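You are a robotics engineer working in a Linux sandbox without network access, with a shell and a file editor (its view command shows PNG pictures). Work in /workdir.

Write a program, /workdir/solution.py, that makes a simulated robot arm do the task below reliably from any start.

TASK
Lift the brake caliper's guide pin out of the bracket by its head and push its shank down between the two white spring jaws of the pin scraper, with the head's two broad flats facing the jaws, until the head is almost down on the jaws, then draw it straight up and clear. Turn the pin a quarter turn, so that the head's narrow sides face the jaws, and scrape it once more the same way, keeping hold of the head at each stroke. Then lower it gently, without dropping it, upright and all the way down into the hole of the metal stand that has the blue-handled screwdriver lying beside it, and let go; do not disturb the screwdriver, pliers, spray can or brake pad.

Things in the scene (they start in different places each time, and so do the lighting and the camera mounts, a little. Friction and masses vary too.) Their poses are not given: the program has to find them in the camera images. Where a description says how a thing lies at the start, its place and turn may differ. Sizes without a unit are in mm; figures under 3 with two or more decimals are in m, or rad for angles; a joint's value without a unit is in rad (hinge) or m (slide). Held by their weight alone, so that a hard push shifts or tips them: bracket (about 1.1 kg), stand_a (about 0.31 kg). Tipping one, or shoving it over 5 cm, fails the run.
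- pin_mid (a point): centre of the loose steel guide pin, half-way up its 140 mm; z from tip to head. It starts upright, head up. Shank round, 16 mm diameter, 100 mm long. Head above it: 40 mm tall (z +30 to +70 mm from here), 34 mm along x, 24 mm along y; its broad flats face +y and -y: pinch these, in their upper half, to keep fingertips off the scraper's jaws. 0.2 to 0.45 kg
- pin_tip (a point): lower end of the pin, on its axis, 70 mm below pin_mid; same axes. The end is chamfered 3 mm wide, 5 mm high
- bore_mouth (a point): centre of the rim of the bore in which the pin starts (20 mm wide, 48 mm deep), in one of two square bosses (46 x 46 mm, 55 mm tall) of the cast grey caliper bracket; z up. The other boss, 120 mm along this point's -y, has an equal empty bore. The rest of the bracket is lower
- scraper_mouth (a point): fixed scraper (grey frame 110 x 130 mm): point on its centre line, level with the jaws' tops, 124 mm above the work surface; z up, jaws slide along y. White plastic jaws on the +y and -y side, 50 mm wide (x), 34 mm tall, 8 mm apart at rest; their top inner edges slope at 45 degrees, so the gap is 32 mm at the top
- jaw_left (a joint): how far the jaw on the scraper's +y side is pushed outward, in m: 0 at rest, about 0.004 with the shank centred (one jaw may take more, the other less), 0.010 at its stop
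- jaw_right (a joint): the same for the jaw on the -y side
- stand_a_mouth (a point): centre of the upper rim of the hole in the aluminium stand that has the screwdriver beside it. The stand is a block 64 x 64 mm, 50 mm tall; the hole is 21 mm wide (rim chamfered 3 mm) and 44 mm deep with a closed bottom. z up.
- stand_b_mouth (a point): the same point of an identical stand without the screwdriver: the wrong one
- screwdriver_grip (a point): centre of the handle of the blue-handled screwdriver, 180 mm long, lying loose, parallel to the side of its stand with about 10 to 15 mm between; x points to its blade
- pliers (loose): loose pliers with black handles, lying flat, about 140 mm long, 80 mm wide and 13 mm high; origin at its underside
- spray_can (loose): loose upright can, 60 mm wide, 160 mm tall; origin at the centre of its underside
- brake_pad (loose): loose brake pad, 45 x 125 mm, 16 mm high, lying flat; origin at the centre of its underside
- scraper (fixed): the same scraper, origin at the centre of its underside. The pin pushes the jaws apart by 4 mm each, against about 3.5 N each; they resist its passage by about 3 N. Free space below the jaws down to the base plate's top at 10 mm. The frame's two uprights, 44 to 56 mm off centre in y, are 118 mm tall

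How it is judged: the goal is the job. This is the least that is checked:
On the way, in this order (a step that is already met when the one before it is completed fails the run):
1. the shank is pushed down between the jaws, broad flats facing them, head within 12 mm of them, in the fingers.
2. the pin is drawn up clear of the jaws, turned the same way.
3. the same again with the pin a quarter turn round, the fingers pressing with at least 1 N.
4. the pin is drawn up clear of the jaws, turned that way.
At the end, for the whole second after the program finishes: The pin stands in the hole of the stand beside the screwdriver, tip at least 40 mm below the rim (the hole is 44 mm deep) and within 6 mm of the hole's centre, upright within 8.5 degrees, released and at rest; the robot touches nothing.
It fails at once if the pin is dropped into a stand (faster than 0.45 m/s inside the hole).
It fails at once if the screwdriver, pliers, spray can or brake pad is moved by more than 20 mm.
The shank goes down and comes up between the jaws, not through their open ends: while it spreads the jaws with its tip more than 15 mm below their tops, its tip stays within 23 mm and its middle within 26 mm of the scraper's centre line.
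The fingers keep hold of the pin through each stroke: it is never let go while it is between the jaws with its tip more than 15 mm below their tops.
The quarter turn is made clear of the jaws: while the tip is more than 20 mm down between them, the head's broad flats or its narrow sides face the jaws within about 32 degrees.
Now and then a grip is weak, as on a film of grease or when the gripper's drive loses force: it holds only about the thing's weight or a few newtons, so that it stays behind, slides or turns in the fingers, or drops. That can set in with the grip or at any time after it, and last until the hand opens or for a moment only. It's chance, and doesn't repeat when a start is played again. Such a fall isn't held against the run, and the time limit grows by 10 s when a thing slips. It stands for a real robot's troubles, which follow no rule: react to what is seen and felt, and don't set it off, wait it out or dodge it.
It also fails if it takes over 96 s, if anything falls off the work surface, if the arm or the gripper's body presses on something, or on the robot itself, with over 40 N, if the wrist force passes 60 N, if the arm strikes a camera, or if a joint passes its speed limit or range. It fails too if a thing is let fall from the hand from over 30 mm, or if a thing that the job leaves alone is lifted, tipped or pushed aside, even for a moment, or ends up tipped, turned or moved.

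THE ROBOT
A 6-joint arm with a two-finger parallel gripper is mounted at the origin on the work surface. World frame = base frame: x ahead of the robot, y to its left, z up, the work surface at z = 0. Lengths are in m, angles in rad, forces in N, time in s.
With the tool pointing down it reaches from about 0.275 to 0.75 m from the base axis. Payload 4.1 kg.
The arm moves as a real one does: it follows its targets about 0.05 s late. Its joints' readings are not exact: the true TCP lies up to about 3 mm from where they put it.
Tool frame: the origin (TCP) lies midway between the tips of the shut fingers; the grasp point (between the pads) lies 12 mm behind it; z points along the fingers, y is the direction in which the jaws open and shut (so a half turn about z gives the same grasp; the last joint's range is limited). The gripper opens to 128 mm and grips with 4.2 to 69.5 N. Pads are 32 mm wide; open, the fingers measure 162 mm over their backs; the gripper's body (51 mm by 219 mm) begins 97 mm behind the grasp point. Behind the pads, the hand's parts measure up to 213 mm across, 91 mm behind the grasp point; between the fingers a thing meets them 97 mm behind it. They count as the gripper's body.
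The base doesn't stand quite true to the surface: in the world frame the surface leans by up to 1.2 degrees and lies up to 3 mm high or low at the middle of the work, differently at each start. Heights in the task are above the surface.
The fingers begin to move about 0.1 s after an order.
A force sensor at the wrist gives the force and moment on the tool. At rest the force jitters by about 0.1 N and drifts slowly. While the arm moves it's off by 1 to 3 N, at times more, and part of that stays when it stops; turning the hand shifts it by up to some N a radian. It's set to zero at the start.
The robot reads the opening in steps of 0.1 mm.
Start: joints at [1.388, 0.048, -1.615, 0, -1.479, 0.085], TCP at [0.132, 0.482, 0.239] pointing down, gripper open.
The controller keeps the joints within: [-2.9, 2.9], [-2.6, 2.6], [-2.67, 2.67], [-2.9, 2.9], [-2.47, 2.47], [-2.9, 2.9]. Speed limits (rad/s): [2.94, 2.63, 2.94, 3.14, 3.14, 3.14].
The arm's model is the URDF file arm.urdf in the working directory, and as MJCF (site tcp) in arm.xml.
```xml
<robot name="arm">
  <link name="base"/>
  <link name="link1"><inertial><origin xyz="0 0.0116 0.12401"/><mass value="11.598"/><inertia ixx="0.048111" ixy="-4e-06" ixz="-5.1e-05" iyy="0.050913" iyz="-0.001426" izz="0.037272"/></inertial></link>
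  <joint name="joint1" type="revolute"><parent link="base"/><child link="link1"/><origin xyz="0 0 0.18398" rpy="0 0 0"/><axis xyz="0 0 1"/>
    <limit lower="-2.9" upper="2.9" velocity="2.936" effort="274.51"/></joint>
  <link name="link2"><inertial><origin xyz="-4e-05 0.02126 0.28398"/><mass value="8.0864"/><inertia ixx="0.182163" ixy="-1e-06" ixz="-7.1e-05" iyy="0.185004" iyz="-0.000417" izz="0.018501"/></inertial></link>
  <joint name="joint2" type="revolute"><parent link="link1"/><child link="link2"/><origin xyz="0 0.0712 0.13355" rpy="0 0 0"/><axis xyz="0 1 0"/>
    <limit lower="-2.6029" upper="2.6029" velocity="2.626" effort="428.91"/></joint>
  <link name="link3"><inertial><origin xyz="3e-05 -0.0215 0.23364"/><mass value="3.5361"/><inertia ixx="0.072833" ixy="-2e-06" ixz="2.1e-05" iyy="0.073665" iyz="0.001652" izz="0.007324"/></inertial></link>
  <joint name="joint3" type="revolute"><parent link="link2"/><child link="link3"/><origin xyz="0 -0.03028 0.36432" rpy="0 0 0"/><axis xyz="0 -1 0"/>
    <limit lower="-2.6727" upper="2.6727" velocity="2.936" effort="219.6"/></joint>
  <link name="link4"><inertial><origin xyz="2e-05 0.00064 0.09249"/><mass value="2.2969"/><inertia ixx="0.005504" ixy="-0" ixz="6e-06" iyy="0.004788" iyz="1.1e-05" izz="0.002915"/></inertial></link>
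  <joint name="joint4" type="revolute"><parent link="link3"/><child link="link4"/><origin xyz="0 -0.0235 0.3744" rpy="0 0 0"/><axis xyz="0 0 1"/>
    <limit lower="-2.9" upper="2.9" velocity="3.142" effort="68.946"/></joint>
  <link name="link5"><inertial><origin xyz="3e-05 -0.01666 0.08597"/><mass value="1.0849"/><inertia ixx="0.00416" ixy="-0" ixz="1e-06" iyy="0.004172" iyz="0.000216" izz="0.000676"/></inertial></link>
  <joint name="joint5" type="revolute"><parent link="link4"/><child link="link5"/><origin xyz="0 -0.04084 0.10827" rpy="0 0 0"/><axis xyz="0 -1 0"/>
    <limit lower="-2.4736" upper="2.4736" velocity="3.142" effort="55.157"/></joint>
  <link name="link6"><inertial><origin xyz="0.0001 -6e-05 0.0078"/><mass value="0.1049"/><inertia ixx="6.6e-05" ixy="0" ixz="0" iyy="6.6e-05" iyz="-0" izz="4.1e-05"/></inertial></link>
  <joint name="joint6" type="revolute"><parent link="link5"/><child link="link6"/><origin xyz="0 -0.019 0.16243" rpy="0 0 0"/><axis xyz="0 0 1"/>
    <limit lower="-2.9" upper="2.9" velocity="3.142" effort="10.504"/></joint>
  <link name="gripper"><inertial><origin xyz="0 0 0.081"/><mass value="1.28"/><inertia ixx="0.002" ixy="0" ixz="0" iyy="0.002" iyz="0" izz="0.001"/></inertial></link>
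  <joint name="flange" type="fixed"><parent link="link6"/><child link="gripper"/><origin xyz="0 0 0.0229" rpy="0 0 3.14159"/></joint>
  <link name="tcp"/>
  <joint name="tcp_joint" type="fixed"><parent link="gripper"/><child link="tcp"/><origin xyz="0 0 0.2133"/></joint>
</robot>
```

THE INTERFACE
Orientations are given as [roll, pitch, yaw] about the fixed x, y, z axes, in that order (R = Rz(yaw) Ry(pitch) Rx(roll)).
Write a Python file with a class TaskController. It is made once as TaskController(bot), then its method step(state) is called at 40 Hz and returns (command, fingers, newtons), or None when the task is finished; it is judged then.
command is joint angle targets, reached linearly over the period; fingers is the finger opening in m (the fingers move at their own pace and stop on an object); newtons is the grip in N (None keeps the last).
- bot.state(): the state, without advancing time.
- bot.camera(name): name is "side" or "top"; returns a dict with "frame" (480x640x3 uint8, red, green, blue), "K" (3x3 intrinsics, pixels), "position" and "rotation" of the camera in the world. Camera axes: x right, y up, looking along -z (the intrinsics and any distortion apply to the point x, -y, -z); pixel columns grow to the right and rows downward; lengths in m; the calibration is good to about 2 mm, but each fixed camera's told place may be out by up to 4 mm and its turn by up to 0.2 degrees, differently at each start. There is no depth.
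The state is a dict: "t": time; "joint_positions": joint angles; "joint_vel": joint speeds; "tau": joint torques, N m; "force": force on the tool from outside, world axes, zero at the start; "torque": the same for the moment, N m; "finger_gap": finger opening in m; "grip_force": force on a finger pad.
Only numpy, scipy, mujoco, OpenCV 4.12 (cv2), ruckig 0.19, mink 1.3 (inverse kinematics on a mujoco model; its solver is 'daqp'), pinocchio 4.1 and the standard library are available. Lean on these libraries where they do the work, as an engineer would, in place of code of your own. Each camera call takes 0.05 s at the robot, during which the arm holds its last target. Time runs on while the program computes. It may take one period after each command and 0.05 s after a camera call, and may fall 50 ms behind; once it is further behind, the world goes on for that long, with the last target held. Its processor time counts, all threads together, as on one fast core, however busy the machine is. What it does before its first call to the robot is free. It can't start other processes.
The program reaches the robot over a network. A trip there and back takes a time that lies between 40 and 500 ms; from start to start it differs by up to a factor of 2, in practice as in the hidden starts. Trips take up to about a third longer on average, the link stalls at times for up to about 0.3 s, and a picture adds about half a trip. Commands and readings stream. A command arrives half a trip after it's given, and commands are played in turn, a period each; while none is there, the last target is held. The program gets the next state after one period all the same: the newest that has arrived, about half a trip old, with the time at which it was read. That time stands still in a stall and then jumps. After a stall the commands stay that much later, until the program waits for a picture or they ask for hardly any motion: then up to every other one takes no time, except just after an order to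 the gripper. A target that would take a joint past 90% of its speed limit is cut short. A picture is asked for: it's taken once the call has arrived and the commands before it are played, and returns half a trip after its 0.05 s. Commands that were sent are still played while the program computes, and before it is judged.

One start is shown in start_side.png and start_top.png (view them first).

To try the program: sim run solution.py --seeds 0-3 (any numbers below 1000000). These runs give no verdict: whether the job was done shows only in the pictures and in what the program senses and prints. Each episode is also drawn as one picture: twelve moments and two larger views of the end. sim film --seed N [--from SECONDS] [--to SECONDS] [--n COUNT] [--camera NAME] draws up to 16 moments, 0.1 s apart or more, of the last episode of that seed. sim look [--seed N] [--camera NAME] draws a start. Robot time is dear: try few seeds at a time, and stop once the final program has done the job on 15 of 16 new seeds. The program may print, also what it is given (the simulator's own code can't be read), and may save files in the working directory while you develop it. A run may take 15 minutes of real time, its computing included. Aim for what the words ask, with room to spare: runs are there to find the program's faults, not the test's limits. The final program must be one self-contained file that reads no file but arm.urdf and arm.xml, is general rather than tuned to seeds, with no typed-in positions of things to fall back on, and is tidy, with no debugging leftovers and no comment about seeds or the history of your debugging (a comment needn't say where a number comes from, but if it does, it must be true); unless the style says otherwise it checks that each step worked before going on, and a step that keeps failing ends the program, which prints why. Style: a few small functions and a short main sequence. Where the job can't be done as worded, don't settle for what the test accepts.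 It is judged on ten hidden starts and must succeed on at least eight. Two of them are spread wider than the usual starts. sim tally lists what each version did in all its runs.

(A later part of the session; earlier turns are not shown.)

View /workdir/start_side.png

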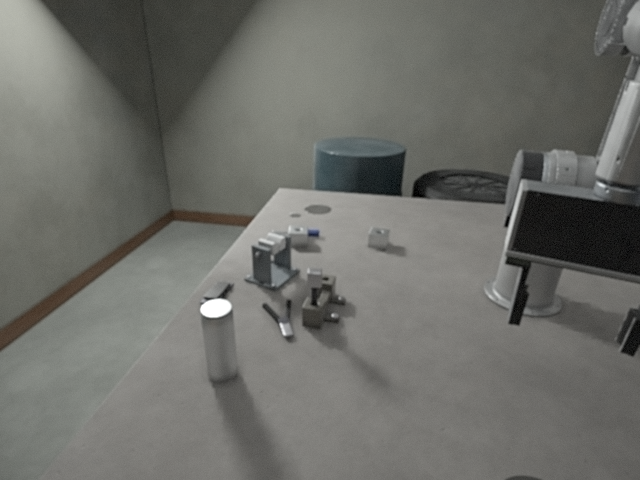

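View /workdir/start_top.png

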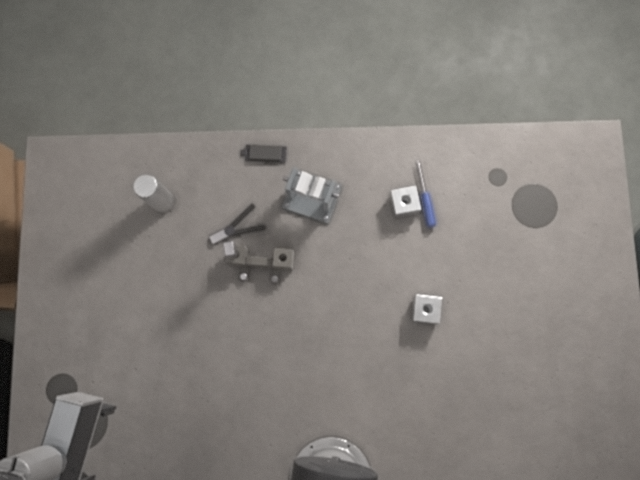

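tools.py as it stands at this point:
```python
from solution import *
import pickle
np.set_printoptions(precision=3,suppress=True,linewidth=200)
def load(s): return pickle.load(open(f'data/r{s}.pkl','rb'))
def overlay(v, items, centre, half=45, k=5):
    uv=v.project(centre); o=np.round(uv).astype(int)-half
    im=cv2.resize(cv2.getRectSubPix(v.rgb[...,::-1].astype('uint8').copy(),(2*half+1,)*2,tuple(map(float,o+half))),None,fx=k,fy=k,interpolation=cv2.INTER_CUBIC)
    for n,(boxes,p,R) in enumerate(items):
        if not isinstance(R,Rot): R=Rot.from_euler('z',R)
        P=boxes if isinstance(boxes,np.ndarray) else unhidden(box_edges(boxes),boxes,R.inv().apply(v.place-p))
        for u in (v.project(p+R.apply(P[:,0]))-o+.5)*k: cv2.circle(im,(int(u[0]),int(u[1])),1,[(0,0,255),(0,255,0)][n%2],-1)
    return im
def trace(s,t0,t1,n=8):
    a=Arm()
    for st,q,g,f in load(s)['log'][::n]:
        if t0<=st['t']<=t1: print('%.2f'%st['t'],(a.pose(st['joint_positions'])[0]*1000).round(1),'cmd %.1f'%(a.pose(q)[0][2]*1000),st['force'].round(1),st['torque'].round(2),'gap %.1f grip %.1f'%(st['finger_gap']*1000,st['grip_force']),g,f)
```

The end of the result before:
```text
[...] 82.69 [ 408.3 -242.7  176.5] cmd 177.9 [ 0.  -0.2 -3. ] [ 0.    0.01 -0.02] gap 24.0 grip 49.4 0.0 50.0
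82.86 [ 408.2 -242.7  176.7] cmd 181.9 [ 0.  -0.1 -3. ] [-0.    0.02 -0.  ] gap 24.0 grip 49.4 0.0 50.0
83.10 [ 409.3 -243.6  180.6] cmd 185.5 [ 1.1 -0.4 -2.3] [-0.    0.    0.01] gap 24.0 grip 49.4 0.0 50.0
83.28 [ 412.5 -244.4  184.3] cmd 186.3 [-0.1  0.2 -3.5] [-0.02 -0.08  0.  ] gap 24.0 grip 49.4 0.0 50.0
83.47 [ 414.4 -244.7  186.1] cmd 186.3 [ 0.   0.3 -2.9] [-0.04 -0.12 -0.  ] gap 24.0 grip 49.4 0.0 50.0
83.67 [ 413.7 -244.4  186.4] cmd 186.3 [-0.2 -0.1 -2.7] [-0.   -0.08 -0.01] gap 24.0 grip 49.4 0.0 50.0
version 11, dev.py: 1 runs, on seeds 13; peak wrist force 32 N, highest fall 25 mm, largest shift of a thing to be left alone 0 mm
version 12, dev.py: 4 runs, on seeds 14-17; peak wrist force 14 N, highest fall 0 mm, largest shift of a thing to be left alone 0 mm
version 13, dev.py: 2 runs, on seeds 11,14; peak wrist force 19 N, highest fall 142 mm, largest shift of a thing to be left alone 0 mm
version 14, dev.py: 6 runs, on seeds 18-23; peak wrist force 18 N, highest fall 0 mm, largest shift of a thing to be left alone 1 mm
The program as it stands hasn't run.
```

```bash
cd /workdir; python3 - <<'E'
from tools import *
trace(19,41,47.5,6); print(); trace(18,41,46,8)
ims=[]
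for s in (19,18):
  d=load(s); V=[View(p['shots'],d['errors'][p['name']]) for p in d['pics']]
  ims.append(np.hstack([overlay(v,[(STAND,*d['stand'][:2])],d['stand'][0],32,7) for v in (V[0],V[1],V[-1])]))
cv2.imwrite('v.png',np.vstack(ims))
E
```

View /workdir/v.png

```text
41.07 [ 508.2 -298.2  180.2] cmd 173.5 [-0.2  0.4 -4.1] [ 0.03 -0.03 -0.01] gap 24.0 grip 14.0 0.0 14.0
41.20 [ 508.1 -298.2  176.9] cmd 170.3 [-0.2  0.1 -4.6] [ 0.02 -0.02 -0.01] gap 24.0 grip 14.0 0.0 14.0
41.36 [ 508.2 -298.2  173.5] cmd 167.0 [ 0.4  0.2 -4.7] [ 0.   -0.04 -0.02] gap 24.0 grip 14.0 0.0 14.0
41.51 [ 508.3 -298.2  170.4] cmd 163.7 [ 0.3 -0.  -3.8] [ 0.   -0.03 -0.  ] gap 24.0 grip 14.0 0.0 14.0
41.63 [ 508.2 -298.2  167.6] cmd 160.4 [ 0.2 -0.4 -3.8] [ 0.01 -0.02 -0.  ] gap 24.0 grip 14.0 0.0 14.0
41.82 [ 508.2 -298.3  163.5] cmd 157.1 [ 0.2  0.  -4.2] [ 0.01 -0.02 -0.01] gap 24.0 grip 14.0 0.0 14.0
41.97 [ 508.2 -298.3  160.3] cmd 153.8 [-0.   0.7 -4.3] [ 0.01 -0.01  0.  ] gap 24.0 grip 14.0 0.0 14.0
42.09 [ 508.2 -298.3  157.5] cmd 150.5 [ 0.1  0.2 -4.5] [ 0.01 -0.02 -0.  ] gap 24.0 grip 14.0 0.0 14.0
42.26 [ 508.2 -298.3  153.8] cmd 147.2 [-0.3  0.2 -3.8] [ 0.02 -0.04 -0.  ] gap 24.0 grip 14.0 0.0 14.0
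42.40 [ 508.3 -298.3  150.7] cmd 143.9 [ 0.4  0.  -4.1] [ 0.03 -0.02 -0.01] gap 24.0 grip 14.0 0.0 14.0
42.57 [ 508.3 -298.3  147.1] cmd 140.6 [ 0.2 -0.1 -4.2] [ 0.01 -0.02  0.01] gap 24.0 grip 14.0 0.0 14.0
42.72 [ 508.2 -298.2  143.7] cmd 137.3 [-0.4  0.  -4. ] [ 0.02 -0.04  0.01] gap 24.0 grip 14.0 0.0 14.0
42.83 [ 508.3 -298.2  141.2] cmd 134.0 [ 0.2 -0.1 -4.3] [ 0.02 -0.03 -0.01] gap 24.0 grip 14.0 0.0 14.0
43.01 [ 508.3 -298.1  137.4] cmd 131.0 [ 0.2  0.1 -4.5] [ 0.01 -0.02 -0.01] gap 24.0 grip 14.0 0.0 14.0
43.17 [ 508.3 -298.1  133.9] cmd 129.1 [-0.1 -0.1 -4.3] [ 0.02 -0.02  0.01] gap 24.0 grip 14.0 0.0 14.0
43.30 [ 508.2 -298.1  131.1] cmd 128.5 [ 0.1 -0.1 -4.1] [ 0.01 -0.02 -0.  ] gap 24.0 grip 14.0 0.0 14.0
43.46 [ 508.2 -298.1  129. ] cmd 128.5 [ 0.   0.3 -4.1] [ 0.01 -0.04 -0.01] gap 24.0 grip 14.0 0.0 14.0
43.61 [ 508.4 -298.1  128.5] cmd 128.1 [ 0.2  0.2 -4. ] [ 0.   -0.02 -0.01] gap 24.0 grip 14.0 0.0 14.0
43.75 [ 508.3 -298.1  128.5] cmd 127.3 [ 0.1  0.  -4. ] [ 0.   -0.03  0.01] gap 24.0 grip 14.0 0.0 14.0
43.91 [ 508.5 -298.3  128.3] cmd 126.4 [-0.1  0.2 -4. ] [ 0.01 -0.03 -0.01] gap 24.0 grip 14.0 0.0 14.0
44.05 [ 508.4 -298.2  127.4] cmd 125.5 [ 0.  -0.3 -3.9] [ 0.01 -0.04 -0.01] gap 24.0 grip 14.0 0.0 14.0
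44.22 [ 508.2 -298.2  126.1] cmd 124.6 [ 0.4  0.5 -4.1] [ 0.02 -0.02 -0.01] gap 24.0 grip 14.0 0.0 14.0
44.37 [ 508.3 -298.2  125.4] cmd 124.0 [-0.3  0.4  3.4] [ 0.18  0.2  -0.01] gap 24.0 grip 14.0 0.0 14.0
44.50 [ 508.5 -298.3  125.4] cmd 124.0 [-1.6  1.4  9.2] [0.51 0.67 0.01] gap 24.0 grip 14.0 0.0 14.0
44.64 [ 508.8 -298.5  125.4] cmd 124.0 [-1.5  1.3 11.6] [ 0.55  0.59 -0.  ] gap 24.0 grip 14.0 0.0 14.0
44.81 [ 508.8 -298.4  125.3] cmd 124.6 [-1.6  1.4 11.8] [ 0.54  0.6  -0.  ] gap 24.0 grip 14.0 0.0 14.0
44.95 [ 508.8 -298.5  125.4] cmd 125.3 [-1.6  1.3 11.7] [ 0.55  0.61 -0.  ] gap 24.0 grip 14.0 0.0 14.0
45.12 [ 508.8 -298.5  125.4] cmd 125.4 [-1.7  1.3 10.2] [ 0.56  0.62 -0.01] gap 24.0 grip 14.0 0.064 14.0
45.23 [ 508.9 -298.5  125.4] cmd 125.4 [-1.7  1.5  8.3] [ 0.58  0.68 -0.01] gap 24.0 grip 14.0 0.064 14.0
45.39 [ 508.9 -298.5  125.3] cmd 125.4 [ 0.4 -0.3  0.1] [ 0.01 -0.01 -0.  ] gap 28.6 grip 0.0 0.064 14.0
45.56 [ 508.9 -298.5  125.3] cmd 125.4 [ 0.1 -0.3 -0.1] [ 0.    0.01 -0.01] gap 59.0 grip 0.0 0.064 14.0
45.67 [ 508.9 -298.5  125.3] cmd 125.4 [ 0.2 -0.3 -0. ] [ 0.   -0.    0.01] gap 63.6 grip 0.0 0.064 14.0
45.83 [ 508.9 -298.5  125.3] cmd 126.2 [ 0.2 -0.3 -0.1] [ 0.01  0.   -0.  ] gap 63.9 grip 0.0 0.064 14.0
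46.01 [ 508.9 -298.5  125.3] cmd 131.8 [ 0.2 -0.4 -0. ] [-0.01 -0.01 -0.01] gap 64.1 grip 0.0 0.064 14.0
46.17 [ 508.1 -298.1  125.9] cmd 144.2 [-0.  -0.1 -0.4] [ 0.01 -0.   -0.02] gap 64.1 grip 0.0 0.064 14.0
46.31 [ 507.7 -298.   132.6] cmd 161.4 [ 0.1  0.4 -1.2] [-0.01 -0.03 -0.01] gap 64.1 grip 0.0 0.064 14.0
46.44 [ 508.5 -298.4  146. ] cmd 178.7 [-1.2  0.2 -1.2] [-0.01 -0.02 -0.01] gap 64.1 grip 0.0 0.064 14.0
46.61 [ 509.5 -298.8  166.4] cmd 191.2 [1.1 0.3 0.5] [-0.01 -0.02 -0.01] gap 64.1 grip 0.0 0.064 14.0
46.77 [ 509.4 -298.8  183.7] cmd 197.1 [ 0.4 -0.5 -0.1] [ 0.   -0.01 -0.  ] gap 64.1 grip 0.0 0.064 14.0
46.92 [ 509.5 -298.9  194.6] cmd 198.0 [-1.1  0.8 -0.6] [ 0.01 -0.01 -0.  ] gap 64.1 grip 0.0 0.064 14.0

41.16 [ 414.5 -317.3  150. ] cmd 144.8 [ 0.6 -0.1 -2.9] [ 0.02 -0.02 -0.01] gap 24.0 grip 14.0 0.0 14.0
41.33 [ 414.5 -317.3  146.2] cmd 140.5 [ 0.8 -0.1 -2.6] [-0.01 -0.01 -0.02] gap 24.0 grip 14.0 0.0 14.0
41.56 [ 414.5 -317.3  141.2] cmd 136.1 [ 0.5  0.2 -2.2] [-0.01 -0.02 -0.  ] gap 24.0 grip 14.0 0.0 14.0
41.76 [ 414.6 -317.3  136.9] cmd 131.7 [ 0.5 -0.  -2.3] [ 0.   -0.02 -0.01] gap 24.0 grip 14.0 0.0 14.0
41.95 [ 414.6 -317.3  132.7] cmd 127.6 [ 0.4 -0.1 -2.3] [ 0.01 -0.   -0.02] gap 24.0 grip 14.0 0.0 14.0
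42.15 [ 414.6 -317.2  128.3] cmd 125.4 [ 0.2 -0.2 -2. ] [ 0.01 -0.04  0.01] gap 24.0 grip 14.0 0.0 14.0
42.34 [ 414.6 -317.2  125.5] cmd 125.1 [ 0.4 -0.1 -2.4] [ 0.01 -0.02  0.  ] gap 24.0 grip 14.0 0.0 14.0
42.56 [ 414.7 -317.3  125. ] cmd 124.8 [ 0.4 -0.  -2.6] [-0.01 -0.03 -0.02] gap 24.0 grip 14.0 0.0 14.0
42.75 [ 414.9 -317.4  125. ] cmd 123.6 [ 0.5  0.  -2.5] [ 0.01 -0.03 -0.01] gap 24.0 grip 14.0 0.0 14.0
42.97 [ 414.8 -317.3  123.8] cmd 122.4 [ 0.3  0.2 -2.4] [ 0.   -0.02 -0.01] gap 24.0 grip 14.0 0.0 14.0
43.16 [ 414.7 -317.2  122.5] cmd 121.2 [ 0.3  0.  -2.2] [ 0.01 -0.03 -0.01] gap 24.0 grip 14.0 0.0 14.0
43.36 [ 414.7 -317.3  121.4] cmd 120.0 [ 0.5 -0.2 -2.3] [ 0.01 -0.02 -0.01] gap 24.0 grip 14.0 0.0 14.0
43.56 [ 414.7 -317.3  120.2] cmd 118.8 [ 1.1  0.  -2.3] [ 0.01 -0.03 -0.02] gap 24.0 grip 14.0 0.0 14.0
43.67 [ 414.7 -317.3  119.4] cmd 117.6 [ 0.7 -0.1 -2.3] [-0.   -0.03 -0.02] gap 24.0 grip 14.0 0.0 14.0
43.96 [ 414.9 -317.5  119.3] cmd 117.3 [-0.5  1.4  8.7] [ 0.51  0.44 -0.03] gap 24.0 grip 14.0 0.0 14.0
44.16 [ 415.4 -317.9  119.1] cmd 117.3 [-0.6  2.2 17.5] [ 0.77  0.44 -0.02] gap 24.0 grip 14.0 0.0 14.0
44.36 [ 415.4 -317.9  119.1] cmd 118.6 [-0.7  2.3 17.6] [ 0.81  0.44 -0.02] gap 24.0 grip 14.0 0.0 14.0
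44.56 [ 415.4 -318.   119.2] cmd 119.1 [-0.7  2.5 13.3] [ 0.88  0.49 -0.03] gap 24.0 grip 14.0 0.064 14.0
44.76 [ 415.5 -318.1  119.2] cmd 119.1 [-0.6  1.3  8.7] [ 0.49  0.35 -0.02] gap 24.0 grip 14.0 0.064 14.0
44.96 [ 415.5 -318.1  119.2] cmd 119.1 [0.6 0.1 0.1] [-0.01 -0.03 -0.01] gap 50.4 grip 0.0 0.064 14.0
45.13 [ 415.5 -318.1  119.1] cmd 119.1 [0.5 0.2 0.1] [ 0.01 -0.02 -0.01] gap 63.6 grip 0.0 0.064 14.0
45.36 [ 415.5 -318.1  119.2] cmd 120.5 [0.5 0.2 0.2] [ 0.   -0.01 -0.01] gap 64.1 grip 0.0 0.064 14.0
45.56 [ 414.9 -317.7  119.2] cmd 131.0 [ 0.8  0.1 -0.3] [-0.01 -0.02 -0.03] gap 64.1 grip 0.0 0.064 14.0
45.75 [ 414.2 -317.3  127.1] cmd 152.6 [ 0.3  0.7 -0.5] [-0.01 -0.01 -0.01] gap 64.1 grip 0.0 0.064 14.0
45.97 [ 415.4 -318.1  151.6] cmd 177.0 [ 0.  -0.4  0.1] [ 0.01 -0.02 -0.02] gap 64.1 grip 0.0 0.064 14.0
Traceback (most recent call last):
  File "<stdin>", line 6, in <module>
  File "/workdir/tools.py", line 10, in overlay
    P=boxes if isinstance(boxes,np.ndarray) else unhidden(box_edges(boxes),boxes,R.inv().apply(v.place-p))
                                                 ^^^^^^^^
NameError: name 'unhidden' is not defined
```

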